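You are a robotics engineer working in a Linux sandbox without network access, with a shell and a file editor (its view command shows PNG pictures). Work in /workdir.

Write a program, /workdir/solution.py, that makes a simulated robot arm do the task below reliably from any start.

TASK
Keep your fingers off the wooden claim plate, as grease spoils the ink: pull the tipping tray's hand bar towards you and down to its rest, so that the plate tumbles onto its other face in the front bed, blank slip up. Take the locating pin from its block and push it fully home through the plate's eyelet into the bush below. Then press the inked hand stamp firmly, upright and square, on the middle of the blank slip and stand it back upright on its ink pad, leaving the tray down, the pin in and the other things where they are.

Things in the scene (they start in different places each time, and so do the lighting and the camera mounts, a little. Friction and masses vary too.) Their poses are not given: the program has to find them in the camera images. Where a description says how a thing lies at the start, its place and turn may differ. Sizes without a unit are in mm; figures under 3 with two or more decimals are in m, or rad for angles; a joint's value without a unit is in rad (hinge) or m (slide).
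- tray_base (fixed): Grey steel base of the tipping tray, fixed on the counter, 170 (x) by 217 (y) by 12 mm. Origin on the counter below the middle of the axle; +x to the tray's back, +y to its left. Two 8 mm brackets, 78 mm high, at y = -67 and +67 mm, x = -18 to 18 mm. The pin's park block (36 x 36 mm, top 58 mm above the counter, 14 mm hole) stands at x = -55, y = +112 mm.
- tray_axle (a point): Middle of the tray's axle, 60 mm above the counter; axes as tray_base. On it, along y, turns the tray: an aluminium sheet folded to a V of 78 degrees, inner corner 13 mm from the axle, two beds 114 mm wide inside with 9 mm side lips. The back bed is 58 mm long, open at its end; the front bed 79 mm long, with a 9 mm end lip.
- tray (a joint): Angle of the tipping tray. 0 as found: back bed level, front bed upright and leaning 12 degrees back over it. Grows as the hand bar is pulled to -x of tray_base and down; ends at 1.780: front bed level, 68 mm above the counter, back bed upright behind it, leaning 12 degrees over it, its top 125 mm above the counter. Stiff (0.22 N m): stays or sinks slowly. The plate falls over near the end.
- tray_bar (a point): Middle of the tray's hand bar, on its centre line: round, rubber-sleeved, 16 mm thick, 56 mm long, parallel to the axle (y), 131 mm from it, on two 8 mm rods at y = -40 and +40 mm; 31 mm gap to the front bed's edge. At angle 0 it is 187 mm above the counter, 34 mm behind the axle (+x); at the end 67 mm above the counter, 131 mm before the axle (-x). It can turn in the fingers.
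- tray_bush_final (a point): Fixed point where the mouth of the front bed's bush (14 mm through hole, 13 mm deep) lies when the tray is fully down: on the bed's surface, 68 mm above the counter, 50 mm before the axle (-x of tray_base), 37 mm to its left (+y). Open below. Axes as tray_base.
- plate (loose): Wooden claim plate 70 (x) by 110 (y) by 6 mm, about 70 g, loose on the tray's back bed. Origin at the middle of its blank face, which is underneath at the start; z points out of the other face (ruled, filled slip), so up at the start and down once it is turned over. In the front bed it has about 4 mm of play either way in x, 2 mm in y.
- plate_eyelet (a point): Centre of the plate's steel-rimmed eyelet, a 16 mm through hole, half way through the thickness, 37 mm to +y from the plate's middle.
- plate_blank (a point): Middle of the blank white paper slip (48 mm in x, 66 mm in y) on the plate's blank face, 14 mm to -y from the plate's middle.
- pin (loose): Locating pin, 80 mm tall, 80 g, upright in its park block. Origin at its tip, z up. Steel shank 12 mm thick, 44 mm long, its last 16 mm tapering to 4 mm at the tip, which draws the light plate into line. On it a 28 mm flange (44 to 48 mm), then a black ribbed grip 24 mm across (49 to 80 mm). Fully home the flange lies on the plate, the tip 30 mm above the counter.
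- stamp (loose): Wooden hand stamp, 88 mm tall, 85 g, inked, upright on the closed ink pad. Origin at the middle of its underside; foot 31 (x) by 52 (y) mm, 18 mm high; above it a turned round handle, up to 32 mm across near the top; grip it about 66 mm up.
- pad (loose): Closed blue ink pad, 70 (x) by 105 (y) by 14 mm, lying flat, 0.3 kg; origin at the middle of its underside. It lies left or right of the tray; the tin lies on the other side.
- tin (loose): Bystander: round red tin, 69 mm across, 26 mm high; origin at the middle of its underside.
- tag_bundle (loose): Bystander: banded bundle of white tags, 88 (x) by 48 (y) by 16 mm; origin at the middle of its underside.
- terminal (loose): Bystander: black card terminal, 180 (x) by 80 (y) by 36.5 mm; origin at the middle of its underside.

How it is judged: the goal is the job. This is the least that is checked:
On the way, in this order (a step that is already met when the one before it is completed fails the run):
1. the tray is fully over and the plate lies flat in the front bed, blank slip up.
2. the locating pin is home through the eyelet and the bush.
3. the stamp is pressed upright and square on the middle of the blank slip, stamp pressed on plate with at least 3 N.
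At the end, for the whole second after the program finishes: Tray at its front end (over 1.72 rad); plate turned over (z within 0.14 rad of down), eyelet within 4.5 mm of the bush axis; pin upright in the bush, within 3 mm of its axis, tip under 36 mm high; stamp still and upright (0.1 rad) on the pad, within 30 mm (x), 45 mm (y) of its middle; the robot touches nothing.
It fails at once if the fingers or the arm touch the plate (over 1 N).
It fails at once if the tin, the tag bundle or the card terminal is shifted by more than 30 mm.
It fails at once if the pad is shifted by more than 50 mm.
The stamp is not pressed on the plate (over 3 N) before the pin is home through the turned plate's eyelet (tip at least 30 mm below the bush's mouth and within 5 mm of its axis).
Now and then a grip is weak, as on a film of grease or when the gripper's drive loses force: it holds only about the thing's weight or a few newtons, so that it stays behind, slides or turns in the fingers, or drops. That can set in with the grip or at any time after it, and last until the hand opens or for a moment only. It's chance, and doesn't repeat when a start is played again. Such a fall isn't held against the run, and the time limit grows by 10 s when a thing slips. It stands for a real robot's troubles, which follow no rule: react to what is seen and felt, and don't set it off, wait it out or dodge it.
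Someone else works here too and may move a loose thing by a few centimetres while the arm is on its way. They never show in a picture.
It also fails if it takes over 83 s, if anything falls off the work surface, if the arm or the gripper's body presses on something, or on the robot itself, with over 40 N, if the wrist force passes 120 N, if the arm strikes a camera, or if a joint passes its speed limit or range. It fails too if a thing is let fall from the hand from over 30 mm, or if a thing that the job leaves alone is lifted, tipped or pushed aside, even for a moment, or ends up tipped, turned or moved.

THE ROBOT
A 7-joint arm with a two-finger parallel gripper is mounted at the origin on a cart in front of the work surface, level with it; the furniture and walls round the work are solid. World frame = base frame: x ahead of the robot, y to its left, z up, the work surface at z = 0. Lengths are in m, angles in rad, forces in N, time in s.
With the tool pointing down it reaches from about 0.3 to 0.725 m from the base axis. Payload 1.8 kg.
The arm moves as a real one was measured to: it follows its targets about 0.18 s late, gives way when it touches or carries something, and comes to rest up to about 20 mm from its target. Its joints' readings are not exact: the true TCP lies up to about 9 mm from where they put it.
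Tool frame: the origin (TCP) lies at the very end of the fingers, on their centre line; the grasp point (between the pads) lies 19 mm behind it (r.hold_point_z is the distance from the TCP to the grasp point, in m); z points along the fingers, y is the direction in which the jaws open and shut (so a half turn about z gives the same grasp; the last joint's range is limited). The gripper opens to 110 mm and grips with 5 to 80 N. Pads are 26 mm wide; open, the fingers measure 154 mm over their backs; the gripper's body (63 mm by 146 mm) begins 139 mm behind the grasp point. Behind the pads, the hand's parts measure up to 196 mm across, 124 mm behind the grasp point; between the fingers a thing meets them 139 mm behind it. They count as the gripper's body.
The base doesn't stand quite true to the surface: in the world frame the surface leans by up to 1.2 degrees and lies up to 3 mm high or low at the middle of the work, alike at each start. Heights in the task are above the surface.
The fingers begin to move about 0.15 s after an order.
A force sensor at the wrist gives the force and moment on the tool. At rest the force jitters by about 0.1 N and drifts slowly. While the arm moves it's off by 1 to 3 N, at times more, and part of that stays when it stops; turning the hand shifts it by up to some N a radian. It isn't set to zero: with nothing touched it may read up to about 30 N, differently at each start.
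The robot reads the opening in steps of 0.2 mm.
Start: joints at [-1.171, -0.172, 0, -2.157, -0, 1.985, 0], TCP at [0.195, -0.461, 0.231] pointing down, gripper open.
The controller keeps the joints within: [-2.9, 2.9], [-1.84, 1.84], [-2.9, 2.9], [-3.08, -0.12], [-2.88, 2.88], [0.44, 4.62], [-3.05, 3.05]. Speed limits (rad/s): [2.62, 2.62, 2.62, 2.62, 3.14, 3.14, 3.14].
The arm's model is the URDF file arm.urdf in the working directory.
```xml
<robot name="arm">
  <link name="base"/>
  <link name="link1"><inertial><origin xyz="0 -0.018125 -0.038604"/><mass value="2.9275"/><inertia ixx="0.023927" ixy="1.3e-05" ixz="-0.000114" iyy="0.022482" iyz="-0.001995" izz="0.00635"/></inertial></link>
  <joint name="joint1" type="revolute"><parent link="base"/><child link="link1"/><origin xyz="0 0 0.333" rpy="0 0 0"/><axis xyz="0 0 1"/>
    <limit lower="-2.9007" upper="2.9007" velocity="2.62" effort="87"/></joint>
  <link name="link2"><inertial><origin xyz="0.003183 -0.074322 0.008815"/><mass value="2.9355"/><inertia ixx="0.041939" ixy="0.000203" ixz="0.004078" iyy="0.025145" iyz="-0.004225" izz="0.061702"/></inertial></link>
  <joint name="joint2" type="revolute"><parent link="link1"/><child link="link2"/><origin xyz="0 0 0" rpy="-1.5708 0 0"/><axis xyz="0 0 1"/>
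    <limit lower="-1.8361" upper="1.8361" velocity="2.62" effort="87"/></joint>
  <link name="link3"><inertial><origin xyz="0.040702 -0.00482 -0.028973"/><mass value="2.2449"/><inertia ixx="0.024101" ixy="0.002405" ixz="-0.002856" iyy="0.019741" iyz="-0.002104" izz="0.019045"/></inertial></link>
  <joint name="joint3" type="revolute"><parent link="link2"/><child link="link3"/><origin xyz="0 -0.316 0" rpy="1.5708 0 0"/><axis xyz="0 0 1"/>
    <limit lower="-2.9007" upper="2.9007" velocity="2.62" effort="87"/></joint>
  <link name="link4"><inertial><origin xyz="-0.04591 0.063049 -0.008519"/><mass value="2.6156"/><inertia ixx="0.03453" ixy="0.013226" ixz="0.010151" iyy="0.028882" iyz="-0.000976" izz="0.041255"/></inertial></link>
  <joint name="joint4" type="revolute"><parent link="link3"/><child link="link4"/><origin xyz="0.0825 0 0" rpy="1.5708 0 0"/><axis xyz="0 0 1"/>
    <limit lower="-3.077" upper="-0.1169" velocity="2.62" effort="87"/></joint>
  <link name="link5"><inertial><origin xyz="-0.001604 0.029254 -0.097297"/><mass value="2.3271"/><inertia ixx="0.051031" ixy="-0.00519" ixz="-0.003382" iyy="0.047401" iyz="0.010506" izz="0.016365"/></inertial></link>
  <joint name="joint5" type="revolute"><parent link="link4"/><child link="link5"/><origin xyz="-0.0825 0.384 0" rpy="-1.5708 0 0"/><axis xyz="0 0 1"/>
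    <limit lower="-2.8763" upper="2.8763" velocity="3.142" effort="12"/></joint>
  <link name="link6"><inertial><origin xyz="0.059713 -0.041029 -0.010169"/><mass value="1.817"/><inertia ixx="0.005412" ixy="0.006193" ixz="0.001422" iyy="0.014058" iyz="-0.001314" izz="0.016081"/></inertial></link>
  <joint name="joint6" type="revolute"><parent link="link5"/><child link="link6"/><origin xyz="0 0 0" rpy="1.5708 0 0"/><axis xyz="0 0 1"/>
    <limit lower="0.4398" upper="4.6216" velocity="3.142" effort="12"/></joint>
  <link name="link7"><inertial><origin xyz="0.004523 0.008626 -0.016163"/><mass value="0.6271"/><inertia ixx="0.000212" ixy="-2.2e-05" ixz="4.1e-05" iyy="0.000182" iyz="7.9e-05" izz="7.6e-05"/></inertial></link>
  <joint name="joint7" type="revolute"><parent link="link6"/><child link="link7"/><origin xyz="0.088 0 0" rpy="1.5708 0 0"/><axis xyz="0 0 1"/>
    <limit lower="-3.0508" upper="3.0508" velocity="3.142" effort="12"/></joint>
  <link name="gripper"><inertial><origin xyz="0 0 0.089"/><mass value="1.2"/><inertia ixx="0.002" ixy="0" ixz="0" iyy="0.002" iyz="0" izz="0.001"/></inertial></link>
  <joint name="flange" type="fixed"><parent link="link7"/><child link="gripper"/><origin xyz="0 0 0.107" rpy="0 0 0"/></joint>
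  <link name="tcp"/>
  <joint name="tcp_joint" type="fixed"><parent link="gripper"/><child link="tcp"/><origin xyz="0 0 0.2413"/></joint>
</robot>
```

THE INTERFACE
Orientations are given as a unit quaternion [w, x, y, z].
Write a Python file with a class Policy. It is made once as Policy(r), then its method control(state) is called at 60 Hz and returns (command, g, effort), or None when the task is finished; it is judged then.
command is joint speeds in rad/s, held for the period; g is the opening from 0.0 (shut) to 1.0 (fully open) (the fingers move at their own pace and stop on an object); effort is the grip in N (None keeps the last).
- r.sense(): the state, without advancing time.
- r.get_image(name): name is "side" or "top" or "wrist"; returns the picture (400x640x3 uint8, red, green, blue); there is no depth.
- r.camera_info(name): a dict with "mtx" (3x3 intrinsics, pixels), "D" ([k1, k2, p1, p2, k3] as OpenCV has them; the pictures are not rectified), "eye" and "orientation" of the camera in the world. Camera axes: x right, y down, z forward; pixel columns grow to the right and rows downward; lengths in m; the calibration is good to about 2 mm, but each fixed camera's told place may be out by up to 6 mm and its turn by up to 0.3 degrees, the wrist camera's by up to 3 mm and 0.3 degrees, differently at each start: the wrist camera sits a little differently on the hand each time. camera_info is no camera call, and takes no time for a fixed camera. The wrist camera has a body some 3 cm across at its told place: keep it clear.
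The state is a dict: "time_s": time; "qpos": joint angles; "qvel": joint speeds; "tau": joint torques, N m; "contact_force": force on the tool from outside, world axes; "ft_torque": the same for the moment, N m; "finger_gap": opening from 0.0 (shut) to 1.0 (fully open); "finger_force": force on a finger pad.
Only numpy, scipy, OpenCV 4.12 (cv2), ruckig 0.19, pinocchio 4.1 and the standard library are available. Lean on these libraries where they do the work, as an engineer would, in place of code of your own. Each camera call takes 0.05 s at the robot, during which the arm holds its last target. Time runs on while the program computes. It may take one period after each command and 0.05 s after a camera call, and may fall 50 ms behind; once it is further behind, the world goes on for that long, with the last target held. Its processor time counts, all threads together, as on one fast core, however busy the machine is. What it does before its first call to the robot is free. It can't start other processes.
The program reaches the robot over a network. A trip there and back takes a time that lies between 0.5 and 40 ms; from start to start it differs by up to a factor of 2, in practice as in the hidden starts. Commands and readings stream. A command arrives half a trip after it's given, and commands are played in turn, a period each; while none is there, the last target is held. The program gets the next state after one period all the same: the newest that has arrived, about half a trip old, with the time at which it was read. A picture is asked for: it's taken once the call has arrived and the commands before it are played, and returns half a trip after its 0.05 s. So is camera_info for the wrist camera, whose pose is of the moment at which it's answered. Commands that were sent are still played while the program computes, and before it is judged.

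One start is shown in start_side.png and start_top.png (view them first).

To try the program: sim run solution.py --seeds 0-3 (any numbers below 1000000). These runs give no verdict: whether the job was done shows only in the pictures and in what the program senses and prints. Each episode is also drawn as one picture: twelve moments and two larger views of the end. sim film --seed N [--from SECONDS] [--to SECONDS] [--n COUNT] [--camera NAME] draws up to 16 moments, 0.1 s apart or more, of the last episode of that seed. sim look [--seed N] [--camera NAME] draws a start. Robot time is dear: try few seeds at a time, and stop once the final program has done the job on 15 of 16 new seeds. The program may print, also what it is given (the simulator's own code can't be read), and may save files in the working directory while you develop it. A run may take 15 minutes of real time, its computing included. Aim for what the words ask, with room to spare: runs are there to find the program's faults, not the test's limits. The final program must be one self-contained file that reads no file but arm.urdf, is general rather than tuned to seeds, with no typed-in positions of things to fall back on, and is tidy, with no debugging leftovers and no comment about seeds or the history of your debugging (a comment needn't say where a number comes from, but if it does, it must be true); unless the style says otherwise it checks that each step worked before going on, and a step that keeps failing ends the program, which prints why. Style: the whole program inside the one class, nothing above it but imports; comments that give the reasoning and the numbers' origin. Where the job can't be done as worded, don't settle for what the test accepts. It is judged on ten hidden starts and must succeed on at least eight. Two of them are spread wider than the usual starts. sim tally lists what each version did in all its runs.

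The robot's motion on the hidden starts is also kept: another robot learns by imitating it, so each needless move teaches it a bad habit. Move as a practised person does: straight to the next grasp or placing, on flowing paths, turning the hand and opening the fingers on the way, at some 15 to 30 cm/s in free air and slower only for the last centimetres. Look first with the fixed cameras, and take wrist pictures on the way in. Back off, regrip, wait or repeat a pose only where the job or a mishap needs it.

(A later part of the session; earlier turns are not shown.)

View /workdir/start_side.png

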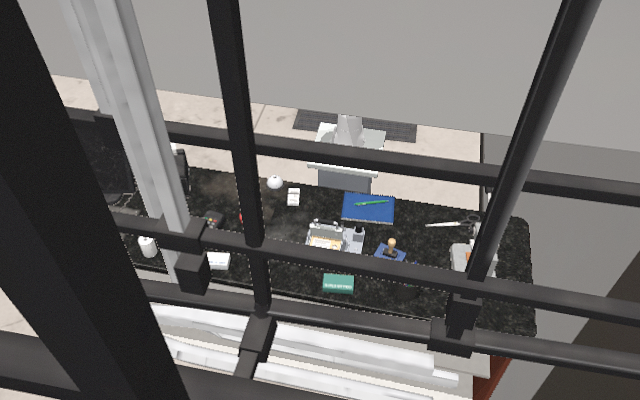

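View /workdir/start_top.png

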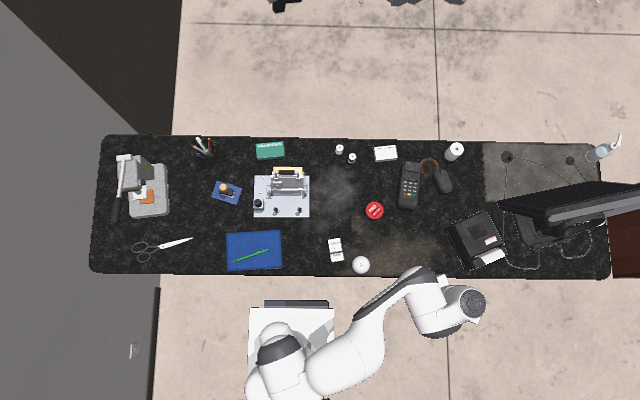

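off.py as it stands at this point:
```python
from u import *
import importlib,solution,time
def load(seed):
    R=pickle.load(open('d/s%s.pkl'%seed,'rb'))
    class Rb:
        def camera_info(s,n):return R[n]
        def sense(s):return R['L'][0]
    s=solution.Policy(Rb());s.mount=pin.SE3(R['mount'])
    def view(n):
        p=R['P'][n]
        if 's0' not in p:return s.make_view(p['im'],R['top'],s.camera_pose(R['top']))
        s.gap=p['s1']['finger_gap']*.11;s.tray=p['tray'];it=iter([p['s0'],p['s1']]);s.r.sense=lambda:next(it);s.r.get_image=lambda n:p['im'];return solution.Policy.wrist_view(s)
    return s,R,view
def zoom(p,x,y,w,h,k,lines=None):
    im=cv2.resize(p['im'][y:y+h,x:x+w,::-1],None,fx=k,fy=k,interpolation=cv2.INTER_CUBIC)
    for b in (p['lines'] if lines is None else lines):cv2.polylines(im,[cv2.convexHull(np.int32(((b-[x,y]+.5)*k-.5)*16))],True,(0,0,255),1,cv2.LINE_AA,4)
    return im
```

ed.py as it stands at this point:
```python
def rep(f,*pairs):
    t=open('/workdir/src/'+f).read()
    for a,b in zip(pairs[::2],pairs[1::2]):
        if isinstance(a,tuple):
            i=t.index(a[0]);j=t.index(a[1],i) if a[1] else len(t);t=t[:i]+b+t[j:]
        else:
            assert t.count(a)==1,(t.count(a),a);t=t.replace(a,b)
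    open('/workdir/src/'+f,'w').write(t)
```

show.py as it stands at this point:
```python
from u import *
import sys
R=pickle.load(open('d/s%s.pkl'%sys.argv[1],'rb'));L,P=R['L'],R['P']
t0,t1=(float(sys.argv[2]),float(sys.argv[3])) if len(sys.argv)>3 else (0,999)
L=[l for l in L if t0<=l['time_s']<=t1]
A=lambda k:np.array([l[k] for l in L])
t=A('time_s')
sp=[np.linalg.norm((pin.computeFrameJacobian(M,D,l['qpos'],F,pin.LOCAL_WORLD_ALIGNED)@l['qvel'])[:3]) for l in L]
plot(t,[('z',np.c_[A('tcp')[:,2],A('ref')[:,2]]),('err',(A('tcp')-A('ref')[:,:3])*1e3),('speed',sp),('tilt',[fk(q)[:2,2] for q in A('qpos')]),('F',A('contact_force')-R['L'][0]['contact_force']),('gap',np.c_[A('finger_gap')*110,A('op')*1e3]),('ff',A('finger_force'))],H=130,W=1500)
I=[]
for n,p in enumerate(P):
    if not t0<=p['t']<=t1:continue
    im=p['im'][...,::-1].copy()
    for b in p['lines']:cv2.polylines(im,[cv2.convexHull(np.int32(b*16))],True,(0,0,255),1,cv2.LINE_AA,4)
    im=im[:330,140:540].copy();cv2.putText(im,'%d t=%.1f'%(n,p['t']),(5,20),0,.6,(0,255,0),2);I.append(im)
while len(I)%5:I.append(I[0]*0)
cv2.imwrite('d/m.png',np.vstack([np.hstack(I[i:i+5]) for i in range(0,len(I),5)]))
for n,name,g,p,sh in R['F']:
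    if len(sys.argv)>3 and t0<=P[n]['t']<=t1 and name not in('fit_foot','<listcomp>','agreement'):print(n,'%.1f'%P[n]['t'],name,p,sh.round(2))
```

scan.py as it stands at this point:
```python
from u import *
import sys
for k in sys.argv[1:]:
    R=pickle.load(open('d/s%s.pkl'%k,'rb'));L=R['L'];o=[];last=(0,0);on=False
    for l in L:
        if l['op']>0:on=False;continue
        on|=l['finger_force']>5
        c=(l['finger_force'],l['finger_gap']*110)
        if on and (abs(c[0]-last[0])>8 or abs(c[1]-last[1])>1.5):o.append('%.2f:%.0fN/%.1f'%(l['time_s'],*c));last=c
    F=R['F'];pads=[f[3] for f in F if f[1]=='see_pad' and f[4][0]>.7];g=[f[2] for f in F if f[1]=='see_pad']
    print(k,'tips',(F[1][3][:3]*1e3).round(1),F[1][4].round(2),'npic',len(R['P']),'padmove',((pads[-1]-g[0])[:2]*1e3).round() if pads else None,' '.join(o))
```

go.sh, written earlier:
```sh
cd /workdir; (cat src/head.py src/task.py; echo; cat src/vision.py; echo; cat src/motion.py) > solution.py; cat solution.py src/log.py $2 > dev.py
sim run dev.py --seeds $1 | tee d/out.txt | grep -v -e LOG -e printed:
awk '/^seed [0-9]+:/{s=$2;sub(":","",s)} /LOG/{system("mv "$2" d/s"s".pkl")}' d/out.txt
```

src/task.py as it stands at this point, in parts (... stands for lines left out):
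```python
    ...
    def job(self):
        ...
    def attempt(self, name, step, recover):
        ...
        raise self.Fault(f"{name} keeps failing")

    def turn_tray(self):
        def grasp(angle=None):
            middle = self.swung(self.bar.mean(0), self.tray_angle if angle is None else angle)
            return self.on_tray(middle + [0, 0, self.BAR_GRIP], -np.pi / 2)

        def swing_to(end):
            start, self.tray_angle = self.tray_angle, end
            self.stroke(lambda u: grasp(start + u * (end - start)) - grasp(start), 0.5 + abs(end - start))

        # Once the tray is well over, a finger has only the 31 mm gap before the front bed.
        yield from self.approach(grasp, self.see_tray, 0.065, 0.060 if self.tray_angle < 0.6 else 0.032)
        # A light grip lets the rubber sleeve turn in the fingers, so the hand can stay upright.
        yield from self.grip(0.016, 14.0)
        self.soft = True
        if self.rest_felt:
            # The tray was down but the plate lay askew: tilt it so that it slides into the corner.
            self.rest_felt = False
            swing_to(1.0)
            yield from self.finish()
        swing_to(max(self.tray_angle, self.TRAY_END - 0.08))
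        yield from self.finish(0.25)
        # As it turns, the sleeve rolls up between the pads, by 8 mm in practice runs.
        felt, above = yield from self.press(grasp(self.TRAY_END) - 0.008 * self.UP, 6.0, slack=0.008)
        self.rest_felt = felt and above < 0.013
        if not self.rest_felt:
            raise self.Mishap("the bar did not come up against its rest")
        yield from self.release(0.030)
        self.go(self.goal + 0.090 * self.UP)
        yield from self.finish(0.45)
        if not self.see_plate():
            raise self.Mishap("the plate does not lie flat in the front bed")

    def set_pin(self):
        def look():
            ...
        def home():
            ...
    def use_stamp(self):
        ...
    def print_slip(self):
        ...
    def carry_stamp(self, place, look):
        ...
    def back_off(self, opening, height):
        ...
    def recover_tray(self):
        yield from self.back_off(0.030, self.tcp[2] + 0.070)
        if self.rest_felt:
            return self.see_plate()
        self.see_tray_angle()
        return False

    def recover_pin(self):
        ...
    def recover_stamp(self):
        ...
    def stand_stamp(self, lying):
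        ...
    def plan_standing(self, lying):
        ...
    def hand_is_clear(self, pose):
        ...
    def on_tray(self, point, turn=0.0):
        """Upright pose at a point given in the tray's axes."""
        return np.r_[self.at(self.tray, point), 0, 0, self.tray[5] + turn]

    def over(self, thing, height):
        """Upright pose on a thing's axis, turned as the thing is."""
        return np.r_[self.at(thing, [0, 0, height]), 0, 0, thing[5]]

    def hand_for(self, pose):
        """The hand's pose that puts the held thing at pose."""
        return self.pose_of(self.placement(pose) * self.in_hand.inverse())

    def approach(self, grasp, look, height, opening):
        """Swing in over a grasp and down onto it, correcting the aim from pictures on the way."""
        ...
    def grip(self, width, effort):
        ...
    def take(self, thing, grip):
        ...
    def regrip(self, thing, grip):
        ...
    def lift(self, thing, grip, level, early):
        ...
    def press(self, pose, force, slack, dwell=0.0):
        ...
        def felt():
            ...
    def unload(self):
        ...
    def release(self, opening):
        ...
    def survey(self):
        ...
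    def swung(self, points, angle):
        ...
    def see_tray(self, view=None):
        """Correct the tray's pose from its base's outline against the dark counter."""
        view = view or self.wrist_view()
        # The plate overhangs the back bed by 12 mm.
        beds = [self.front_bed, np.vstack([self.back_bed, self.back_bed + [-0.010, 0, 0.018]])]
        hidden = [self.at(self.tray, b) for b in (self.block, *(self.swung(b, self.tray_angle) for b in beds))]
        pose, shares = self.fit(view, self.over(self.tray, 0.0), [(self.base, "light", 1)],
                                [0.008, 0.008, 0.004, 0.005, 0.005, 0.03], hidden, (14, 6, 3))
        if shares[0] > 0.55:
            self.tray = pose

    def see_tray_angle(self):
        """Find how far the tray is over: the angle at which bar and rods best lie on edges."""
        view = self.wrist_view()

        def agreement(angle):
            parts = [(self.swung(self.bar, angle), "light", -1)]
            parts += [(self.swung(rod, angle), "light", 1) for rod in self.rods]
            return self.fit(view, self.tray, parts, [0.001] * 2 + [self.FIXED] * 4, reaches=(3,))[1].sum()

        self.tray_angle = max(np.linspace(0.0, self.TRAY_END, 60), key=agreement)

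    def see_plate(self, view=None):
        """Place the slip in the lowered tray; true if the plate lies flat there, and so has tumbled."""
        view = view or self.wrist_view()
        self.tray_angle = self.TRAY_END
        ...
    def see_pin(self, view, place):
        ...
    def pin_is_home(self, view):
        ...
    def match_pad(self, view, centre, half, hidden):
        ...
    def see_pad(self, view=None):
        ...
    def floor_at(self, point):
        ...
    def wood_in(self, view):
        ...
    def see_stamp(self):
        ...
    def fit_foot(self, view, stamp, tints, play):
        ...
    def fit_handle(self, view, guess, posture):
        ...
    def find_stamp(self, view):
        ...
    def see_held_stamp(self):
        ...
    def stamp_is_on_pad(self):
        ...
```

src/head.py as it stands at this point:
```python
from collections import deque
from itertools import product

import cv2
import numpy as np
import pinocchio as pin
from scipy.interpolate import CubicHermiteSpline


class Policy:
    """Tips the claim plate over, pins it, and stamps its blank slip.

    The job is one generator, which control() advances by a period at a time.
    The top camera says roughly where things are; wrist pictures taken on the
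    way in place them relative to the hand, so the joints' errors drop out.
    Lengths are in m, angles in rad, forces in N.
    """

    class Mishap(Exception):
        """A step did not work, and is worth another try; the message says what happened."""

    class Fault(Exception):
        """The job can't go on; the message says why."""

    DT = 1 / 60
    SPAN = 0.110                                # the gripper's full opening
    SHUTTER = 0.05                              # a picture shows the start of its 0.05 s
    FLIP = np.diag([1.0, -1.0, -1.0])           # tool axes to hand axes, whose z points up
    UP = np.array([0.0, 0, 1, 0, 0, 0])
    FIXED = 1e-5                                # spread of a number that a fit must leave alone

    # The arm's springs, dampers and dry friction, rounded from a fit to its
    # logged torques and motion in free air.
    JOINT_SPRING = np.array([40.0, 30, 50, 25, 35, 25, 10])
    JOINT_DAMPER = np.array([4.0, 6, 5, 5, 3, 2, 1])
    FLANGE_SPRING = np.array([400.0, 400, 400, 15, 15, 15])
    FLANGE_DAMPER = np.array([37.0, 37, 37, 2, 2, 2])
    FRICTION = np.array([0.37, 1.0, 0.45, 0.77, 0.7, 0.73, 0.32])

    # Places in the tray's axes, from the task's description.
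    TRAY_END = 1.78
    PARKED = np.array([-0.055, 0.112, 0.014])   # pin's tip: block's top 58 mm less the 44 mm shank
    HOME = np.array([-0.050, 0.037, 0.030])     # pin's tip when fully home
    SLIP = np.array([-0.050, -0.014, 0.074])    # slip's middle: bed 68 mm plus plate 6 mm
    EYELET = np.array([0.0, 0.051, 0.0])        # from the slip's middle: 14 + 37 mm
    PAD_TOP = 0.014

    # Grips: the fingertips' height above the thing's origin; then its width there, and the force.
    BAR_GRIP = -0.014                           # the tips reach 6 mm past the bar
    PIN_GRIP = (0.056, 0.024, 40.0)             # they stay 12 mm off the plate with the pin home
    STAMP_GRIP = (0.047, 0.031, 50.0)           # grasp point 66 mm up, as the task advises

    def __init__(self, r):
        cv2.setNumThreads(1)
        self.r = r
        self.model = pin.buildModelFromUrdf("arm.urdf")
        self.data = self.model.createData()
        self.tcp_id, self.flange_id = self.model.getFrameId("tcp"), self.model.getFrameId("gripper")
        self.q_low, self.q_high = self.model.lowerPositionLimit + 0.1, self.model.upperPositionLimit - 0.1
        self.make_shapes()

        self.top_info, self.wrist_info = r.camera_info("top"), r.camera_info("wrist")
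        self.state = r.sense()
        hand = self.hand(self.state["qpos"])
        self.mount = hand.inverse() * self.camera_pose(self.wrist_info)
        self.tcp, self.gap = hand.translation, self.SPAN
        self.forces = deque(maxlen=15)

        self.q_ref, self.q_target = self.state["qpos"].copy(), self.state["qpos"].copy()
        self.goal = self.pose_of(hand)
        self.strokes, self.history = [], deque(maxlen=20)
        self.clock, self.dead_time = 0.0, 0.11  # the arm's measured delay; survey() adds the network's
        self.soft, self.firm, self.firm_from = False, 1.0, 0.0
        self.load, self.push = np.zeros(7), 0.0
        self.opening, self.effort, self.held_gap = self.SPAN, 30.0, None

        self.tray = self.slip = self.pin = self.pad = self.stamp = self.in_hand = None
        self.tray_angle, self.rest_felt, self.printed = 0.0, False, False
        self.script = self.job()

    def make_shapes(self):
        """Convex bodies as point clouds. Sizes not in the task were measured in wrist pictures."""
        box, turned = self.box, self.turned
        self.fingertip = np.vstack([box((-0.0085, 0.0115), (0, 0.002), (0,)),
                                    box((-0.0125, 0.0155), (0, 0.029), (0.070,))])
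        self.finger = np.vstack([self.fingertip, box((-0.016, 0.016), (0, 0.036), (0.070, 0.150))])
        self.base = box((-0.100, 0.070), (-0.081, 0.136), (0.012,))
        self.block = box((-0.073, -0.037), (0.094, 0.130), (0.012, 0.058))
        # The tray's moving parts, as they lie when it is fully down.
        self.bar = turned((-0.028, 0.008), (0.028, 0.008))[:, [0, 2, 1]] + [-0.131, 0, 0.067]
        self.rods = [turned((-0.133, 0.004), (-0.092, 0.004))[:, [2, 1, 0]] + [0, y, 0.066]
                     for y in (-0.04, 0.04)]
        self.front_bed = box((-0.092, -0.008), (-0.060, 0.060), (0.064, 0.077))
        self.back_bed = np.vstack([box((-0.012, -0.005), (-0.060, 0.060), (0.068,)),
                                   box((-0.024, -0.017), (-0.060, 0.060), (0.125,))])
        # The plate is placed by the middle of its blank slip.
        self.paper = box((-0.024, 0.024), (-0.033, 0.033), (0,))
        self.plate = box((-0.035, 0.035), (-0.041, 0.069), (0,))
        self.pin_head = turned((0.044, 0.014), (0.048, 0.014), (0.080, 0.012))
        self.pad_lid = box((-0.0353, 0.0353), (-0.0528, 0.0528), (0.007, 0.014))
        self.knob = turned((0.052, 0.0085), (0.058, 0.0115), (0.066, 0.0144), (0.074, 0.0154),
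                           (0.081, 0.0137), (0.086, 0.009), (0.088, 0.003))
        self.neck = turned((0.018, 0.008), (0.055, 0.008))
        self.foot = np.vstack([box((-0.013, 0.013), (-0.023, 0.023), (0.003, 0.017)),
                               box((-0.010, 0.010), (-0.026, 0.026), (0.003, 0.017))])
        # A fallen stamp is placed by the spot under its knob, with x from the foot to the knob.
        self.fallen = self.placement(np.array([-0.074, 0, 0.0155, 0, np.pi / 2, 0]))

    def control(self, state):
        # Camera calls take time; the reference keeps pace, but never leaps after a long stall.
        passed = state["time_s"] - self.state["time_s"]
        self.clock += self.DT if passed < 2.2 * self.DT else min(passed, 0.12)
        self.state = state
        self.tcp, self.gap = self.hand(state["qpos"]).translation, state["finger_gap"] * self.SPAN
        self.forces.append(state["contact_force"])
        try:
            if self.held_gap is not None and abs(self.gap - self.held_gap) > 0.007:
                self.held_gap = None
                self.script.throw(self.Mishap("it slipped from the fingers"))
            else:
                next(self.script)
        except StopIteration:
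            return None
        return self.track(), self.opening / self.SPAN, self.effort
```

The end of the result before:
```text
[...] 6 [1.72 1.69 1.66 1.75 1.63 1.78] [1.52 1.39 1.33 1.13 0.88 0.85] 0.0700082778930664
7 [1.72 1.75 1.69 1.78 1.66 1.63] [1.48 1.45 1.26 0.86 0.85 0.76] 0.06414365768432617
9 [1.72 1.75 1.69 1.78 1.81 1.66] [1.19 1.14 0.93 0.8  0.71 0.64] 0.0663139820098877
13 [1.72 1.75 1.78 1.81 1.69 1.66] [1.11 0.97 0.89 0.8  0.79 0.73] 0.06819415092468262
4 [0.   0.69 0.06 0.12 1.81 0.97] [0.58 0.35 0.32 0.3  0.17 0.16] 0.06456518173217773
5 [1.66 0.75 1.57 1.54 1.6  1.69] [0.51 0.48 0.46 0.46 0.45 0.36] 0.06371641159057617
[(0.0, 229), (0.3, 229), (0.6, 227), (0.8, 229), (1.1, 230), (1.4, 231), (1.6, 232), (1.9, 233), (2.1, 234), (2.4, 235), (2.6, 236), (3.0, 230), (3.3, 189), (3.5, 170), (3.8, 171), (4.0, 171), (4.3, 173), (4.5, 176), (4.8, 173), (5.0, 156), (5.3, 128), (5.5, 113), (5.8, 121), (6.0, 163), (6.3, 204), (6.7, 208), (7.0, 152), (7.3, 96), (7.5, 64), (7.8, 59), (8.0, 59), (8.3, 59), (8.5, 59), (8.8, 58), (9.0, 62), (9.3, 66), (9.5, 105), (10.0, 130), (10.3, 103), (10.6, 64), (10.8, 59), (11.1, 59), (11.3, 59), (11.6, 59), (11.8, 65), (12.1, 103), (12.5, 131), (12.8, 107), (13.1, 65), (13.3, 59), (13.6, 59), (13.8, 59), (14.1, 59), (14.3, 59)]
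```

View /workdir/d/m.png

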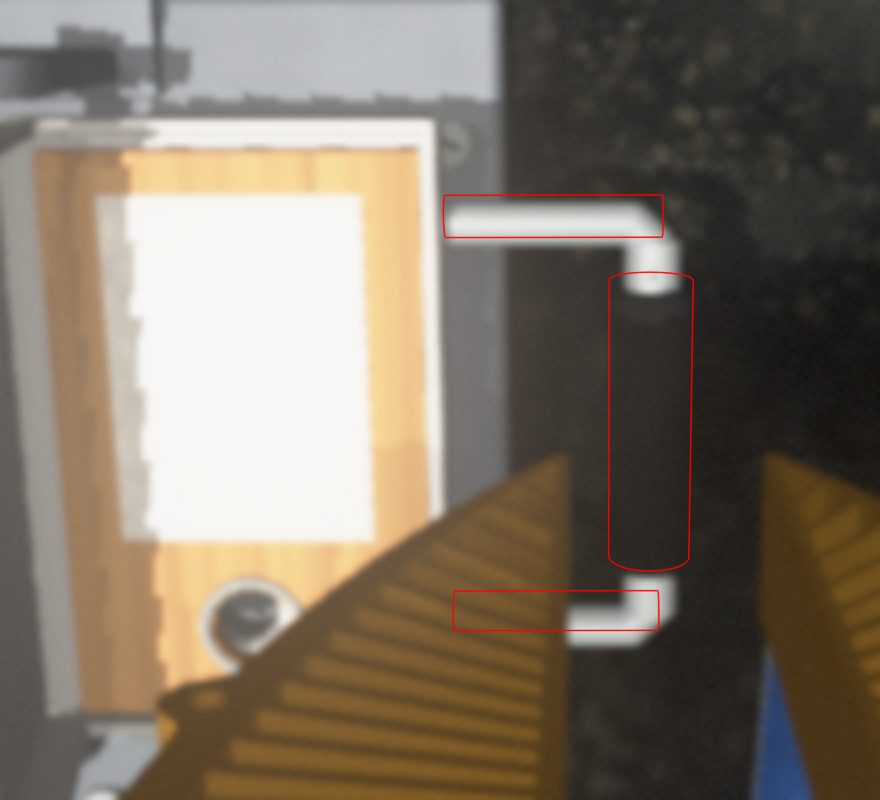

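```bash
cd /workdir; cat > st.py <<'E'
from off import *
import sys
for k in sys.argv[1:]:
    s,R,view=load(k);F=R['F'];d=lambda f:(s.frame(f[2]).T@(f[3]-f[2])[:3]*1e3).round(1)
    pins=[f for f in F if f[1] in('see_pin','pin_is_home')];pl=[f for f in F if f[1]=='see_plate'];tr=[f for f in F if f[1]=='see_tray'];pad=[f for f in F if f[1]=='see_pad'][-1][3]
    o=[]
    for f in pins[-2:]:
        v=view(f[0]);p,sh=s.fit(v,f[2],[(s.pin_head,'light',-1)],[.01,.01]+[1e-5]*4,reaches=(5,3));o.append(d((0,0,f[2],p)))
    v=view(4);t=tr[2][3];p,sh=s.fit(v,t,[(s.swung(s.bar,0),'light',-1)],[.01,.01]+[1e-5]*4)
    ft=[f for f in F if f[1]=='FOOT' and f[2][2]>.08][0]
    print(k,'bar',d((0,0,t,p))[:2],'park',o[0][:2],'home',o[1][:2],'slip',d(pl[1]),d(pl[-1]),min(f[4][0] for f in pl).round(2),'foot',d(ft)[:2],(ft[3]-ft[2])[5].round(3),ft[4].round(2),'pad-tray',(pad-tr[-1][3])[:3].round(3))
E
python3 st.py 1 2 3 4 5 6 7
```

```text
1 bar [-0.1  0.7] park [-0.8  0.8] home [-0.9 -0. ] slip [-0.6  0.2  1.5] [-1.4  0.8  0.2] 0.6 foot [-1.4  1.5] 0.007 [0.89] pad-tray [-0.088  0.321  0.007]
2 bar [1.1 3.9] park [-0.1  1.1] home [0.5 0.9] slip [-3.5  2.   1.5] [-4.5  1.5  0.3] 0.61 foot [-2.4 -0.8] 0.056 [0.87] pad-tray [-0.172 -0.21   0.003]
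3 bar [0.6 1.1] park [0.1 0.8] home [-0.1  0.1] slip [-3.8  0.8  1.4] [-3.6  0.4  0.2] 0.61 foot [-2.5  0.1] 0.009 [1.] pad-tray [-0.067  0.507  0.009]
4 bar [-0.4  2.2] park [0.  0.9] home [-0.4 -0.5] slip [-3.9  0.6  1. ] [-3.8 -0.1  0.4] 0.62 foot [-2.1  0.7] 0.021 [1.] pad-tray [-0.116  0.268  0.007]
5 bar [0.3 0.9] park [-0.5  0.8] home [-0.  -0.1] slip [-3.9  0.3  1.7] [-4.1  0.1  0.2] 0.55 foot [-1.3 -0.8] 0.002 [0.97] pad-tray [ 0.016 -0.422 -0.001]
6 bar [0.1 2.9] park [-0.4  0.9] home [-0.1 -0.2] slip [-3.9  1.   1.8] [-4.2 -0.   0.2] 0.62 foot [-0.6 -0.2] 0.015 [1.] pad-tray [-0.063 -0.262  0.001]
7 bar [0.3 2.2] park [-0.1  1. ] home [0.1 0.1] slip [-3.6  1.7  1.1] [-3.5  0.7  0.3] 0.61 foot [-1.3 -1. ] 0.045 [0.97] pad-tray [-0.087  0.28   0.007]
```

```bash
cd /workdir; python3 - <<'E'
from ed import rep
rep('task.py',
("        # Once the tray is well over","        # A light grip"),'''        # Once the tray is well over, a finger has only the 31 mm gap before the front bed.
        # A tray let go part of the way may sink on, so its angle is watched.
        look = self.see_tray_angle if self.tray_angle else self.see_tray
        yield from self.approach(grasp, look, 0.065, 0.060 if self.tray_angle < 0.6 else 0.032)
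''',
("        swing_to(max(self.tray_angle","        if not self.rest_felt"),'''        # As it turns, the sleeve rolls up between the pads: 8 mm in a whole swing, as measured.
        rest = grasp(self.TRAY_END) - 0.008 * (1 - self.tray_angle / self.TRAY_END) * self.UP
        swing_to(max(self.tray_angle, self.TRAY_END - 0.08))
        yield from self.finish(0.25)
        felt, above = yield from self.press(rest, 6.0, slack=0.008)
        self.rest_felt = felt and above < 0.018
''',
'''lie on edges."""
        view = self.wrist_view()
''','''lie on edges."""
        view = self.wrist_view()
        self.see_tray(view)
''',
"        self.tray_angle = max(np.linspace(0.0, self.TRAY_END, 60), key=agreement)",
'''        # It can't have risen: it is at most a little short of where it was last known to be.
        angles = np.r_[np.arange(max(self.tray_angle - 0.15, 0.0), self.TRAY_END, 0.03), self.TRAY_END]
        self.tray_angle = max(angles, key=agreement)''',
"        yield from self.back_off(0.030, self.tcp[2] + 0.070)\n",
'''        self.tray_angle = min(np.linspace(0.0, self.TRAY_END, 30),
                              key=lambda angle: np.linalg.norm(self.bar_grasp(angle)[:3] - self.tcp))
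        yield from self.back_off(0.030, self.tcp[2] + 0.070)
''',
("        def grasp(angle=None):","        def swing_to"),"        grasp = self.bar_grasp\n\n",
"self.approach(grasp, look, 0.065, 0.060 if","self.approach(lambda: grasp(self.tray_angle), look, 0.065,\n                                 0.060 if",
"    def hand_for(self",'''    def bar_grasp(self, angle):
        """The hand's pose on the bar at a tray angle: upright, jaws across the bar."""
        return self.on_tray(self.swung(self.bar.mean(0), angle) + [0, 0, self.BAR_GRIP], -np.pi / 2)

    def hand_for(self''',
"self.back_bed + [-0.010, 0, 0.018]","self.back_bed + [-0.005, 0, 0.018]",
)
rep('head.py',"box((-0.024, -0.017)","box((-0.029, -0.017)")
E
bash go.sh 9 /tmp/dr.py; python3 show.py 9 9 99 >/dev/null
```

View /workdir/d/m.png

```text
seed 9: ran (30.87 s, 0.05 s of it while the program computed)
  peaks (forces smoothed over 0.04 s; joint_speed as a share of its limit): {'wrist_N': 12.87, 'joint_speed': 0.53}
    At 5.2 s, turning the tray: it slipped from the fingers.
    press t=8.3 True err [ 0.5 -0.1  4.9] push 0.3 F [-1.5 -0.   5.5]
    At 11.6 s, setting the pin: it slipped from the fingers.
    press t=17.2 True err [-1.1  0.1 -1.1] push 6.2 F [-0.4  2.6  4.5]
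    At 21.0 s the grip is weak: gripping again.
    press t=25.5 True err [ 1.6 -0.5 -0.1] push 10.4 F [-1.  -0.7 13.3]
    press t=28.4 True err [ 1.2  0.2 -0.3] push 0.0 F [-0.3 -0.2  3.5]
    Done: the plate is turned, pinned and stamped, and the stamp is back on its pad.
seed 9 drawn, picture: /workdir/pics/film_14_9.png
1 run
```

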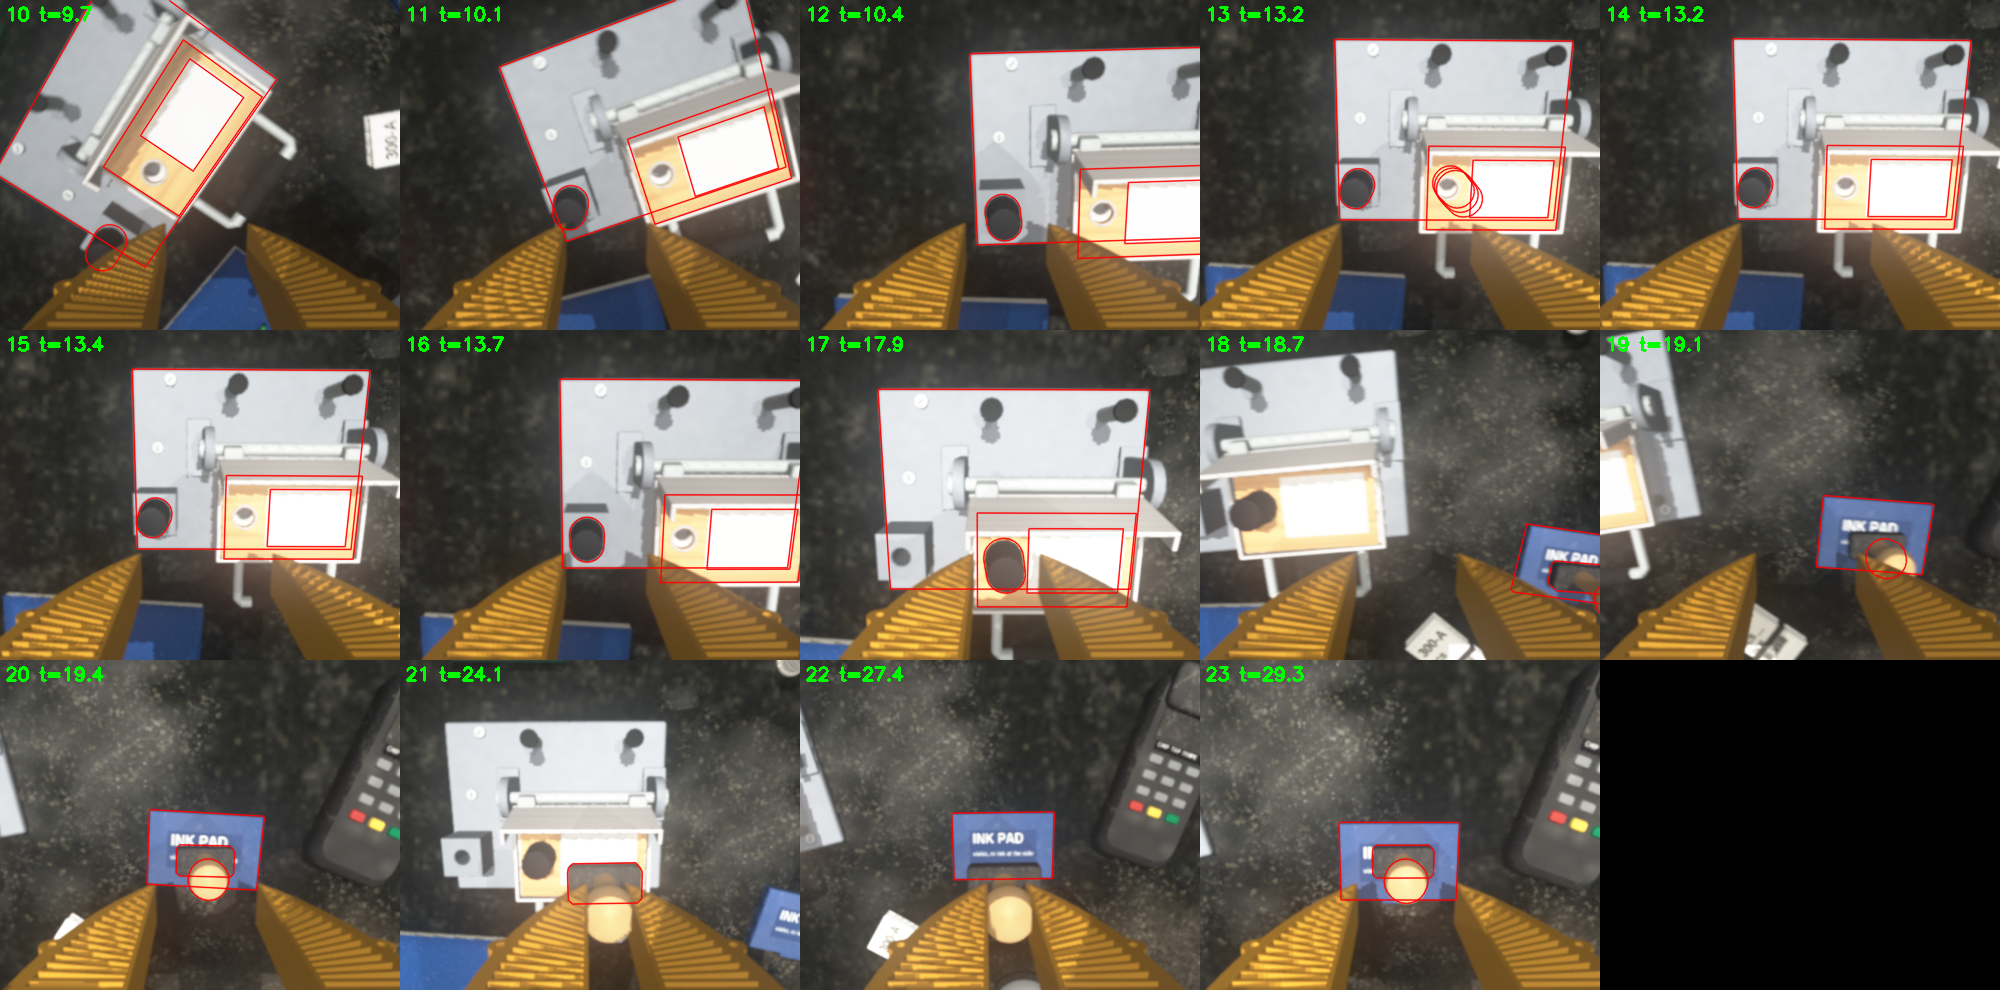

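```bash
cd /workdir; python3 scan.py 9; (cat src/drop.py; echo "PLAN={3:1.0}") > /tmp/dr.py; bash go.sh 10-12 /tmp/dr.py;python3 scan.py 10 11 12
```

```text
9 tips [ 0.7 -1.2  0.4] [0.8 1. ] npic 24 padmove [ -5. -11.] 3.69:14N/13.5 5.12:1N/15.1 5.14:0N/17.9 5.16:0N/20.2 5.19:0N/22.8 5.24:0N/24.6 7.76:18N/13.3 11.12:40N/20.0 11.50:3N/21.7 11.52:0N/24.5 11.53:0N/26.8 11.57:0N/29.4 11.62:0N/31.2 14.38:40N/20.0 20.23:51N/25.5 20.41:52N/23.8 20.43:28N/24.5 20.44:19N/25.3 22.06:52N/24.0
seed 10: ran (46.82 s, 0.17 s of it while the program computed)
  peaks (forces smoothed over 0.04 s; joint_speed as a share of its limit): {'wrist_N': 12.85, 'joint_speed': 0.68}
    press t=5.9 True err [-0.2  2.1 -0.2] push 0.0 F [-1.4  3.   7.4]
    press t=11.4 True err [-0.5 -0.4 -0.7] push 4.8 F [0.4 2.7 4.5]
    At 16.9 s, stamping: it slipped from the fingers.
    press t=28.8 True err [-0.3  2.7  3.6] push 0.0 F [-1.4  0.3  6.8]
    press t=40.5 True err [2.5 1.4 1.5] push 10.4 F [ 0.3  1.3 13.6]
    press t=44.3 True err [ 0.2  0.2 -2. ] push 0.0 F [ 0.5 -1.4  3.2]
    Done: the plate is turned, pinned and stamped, and the stamp is back on its pad.
seed 11: ran (19.64 s, 0.05 s of it while the program computed)
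  peaks (forces smoothed over 0.04 s; joint_speed as a share of its limit): {'wrist_N': 7.92, 'joint_speed': 0.63}
    press t=5.9 True err [1.  1.  0.3] push 0.0 F [-1.3 -0.6  5.2]
    press t=11.5 True err [-0.7  1.8 -1. ] push 5.6 F [-0.2  1.6  4.3]
    At 16.2 s, stamping: it slipped from the fingers.
    Stopping: the stamp lies where the hand can't stand it up.
seed 12: ran (43.58 s, 0.17 s of it while the program computed)
  peaks (forces smoothed over 0.04 s; joint_speed as a share of its limit): {'wrist_N': 12.23, 'joint_speed': 0.63}
    press t=6.5 True err [-1.3  2.6  0.1] push 0.0 F [-2.5 -0.   6.8]
    press t=12.1 True err [ 0.2 -0.1 -1. ] push 6.2 F [-0.2  2.9  4.7]
    At 16.8 s, stamping: it slipped from the fingers.
    press t=29.2 True err [1.3 1.1 1.7] push 0.0 F [-2.9 -0.7  6.1]
    press t=37.8 True err [ 1.9  0.6 -0.5] push 10.4 F [-0.2  0.2 12.9]
    press t=41.0 True err [ 1.8  0.8 -0.9] push 0.0 F [1.5 1.  3.9]
    Done: the plate is turned, pinned and stamped, and the stamp is back on its pad.
seed 10 drawn, picture: /workdir/pics/film_17_10.png
seed 11 drawn, picture: /workdir/pics/film_17_11.png
seed 12 drawn, picture: /workdir/pics/film_17_12.png
3 run
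10 tips [-0.7  1.7  0.3] [0.91 1.  ] npic 23 padmove [ 8. -7.] 3.24:14N/13.5 8.72:40N/20.0 15.57:51N/25.5 16.81:10N/27.3 16.82:0N/30.1 16.84:0N/32.2 16.86:0N/33.8 16.89:0N/35.6 16.99:0N/37.3 22.99:5N/47.0 23.01:0N/41.9 23.02:0N/36.3 23.04:1N/30.2 23.06:73N/25.1 36.25:51N/25.5
11 tips [-1.7 -0.5  0. ] [0.8  0.89] npic 17 padmove [17. -7.] 3.26:14N/13.5 8.72:40N/20.0 14.89:51N/25.5 16.12:10N/27.3 16.14:0N/30.1 16.16:0N/32.2 16.18:0N/33.8 16.21:0N/35.6 16.31:0N/37.3
12 tips [ 0.7  0.9 -0.4] [0.77 0.96] npic 22 padmove [  4. -14.] 3.86:14N/13.5 9.31:40N/20.0 15.50:51N/25.5 16.73:10N/27.3 16.75:0N/30.1 16.77:0N/32.2 16.78:0N/33.8 16.82:0N/35.6 16.92:0N/37.3 24.57:66N/24.3 33.92:51N/25.5
```

```bash
cd /workdir; python3 show.py 11 15 99 | tail -6; cp d/m.png d/m1.png;python3 show.py 12 17 34 >/dev/null; cp d/m.png d/m2.png; python3 show.py 10 16 37 >/dev/null; python3 -c "
import cv2,numpy as np
cv2.imwrite('d/m.png',np.vstack([cv2.imread('d/%s.png'%n) for n in('m','m1','m2')]))"
```

View /workdir/d/m.png

View /workdir/d/p.png

```text
16 18.2 see_pad [ 0.6308  0.2128  0.0035 -0.     -0.     -1.2501] [0.8]
16 18.2 fit_handle [ 0.4986  0.0459  0.0027  0.     -0.     -0.2564] [0.45 0.05]
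16 18.2 fit_handle [ 0.4705  0.0384  0.0027 -0.     -0.     -1.9185] [0.78 0.4 ]
```

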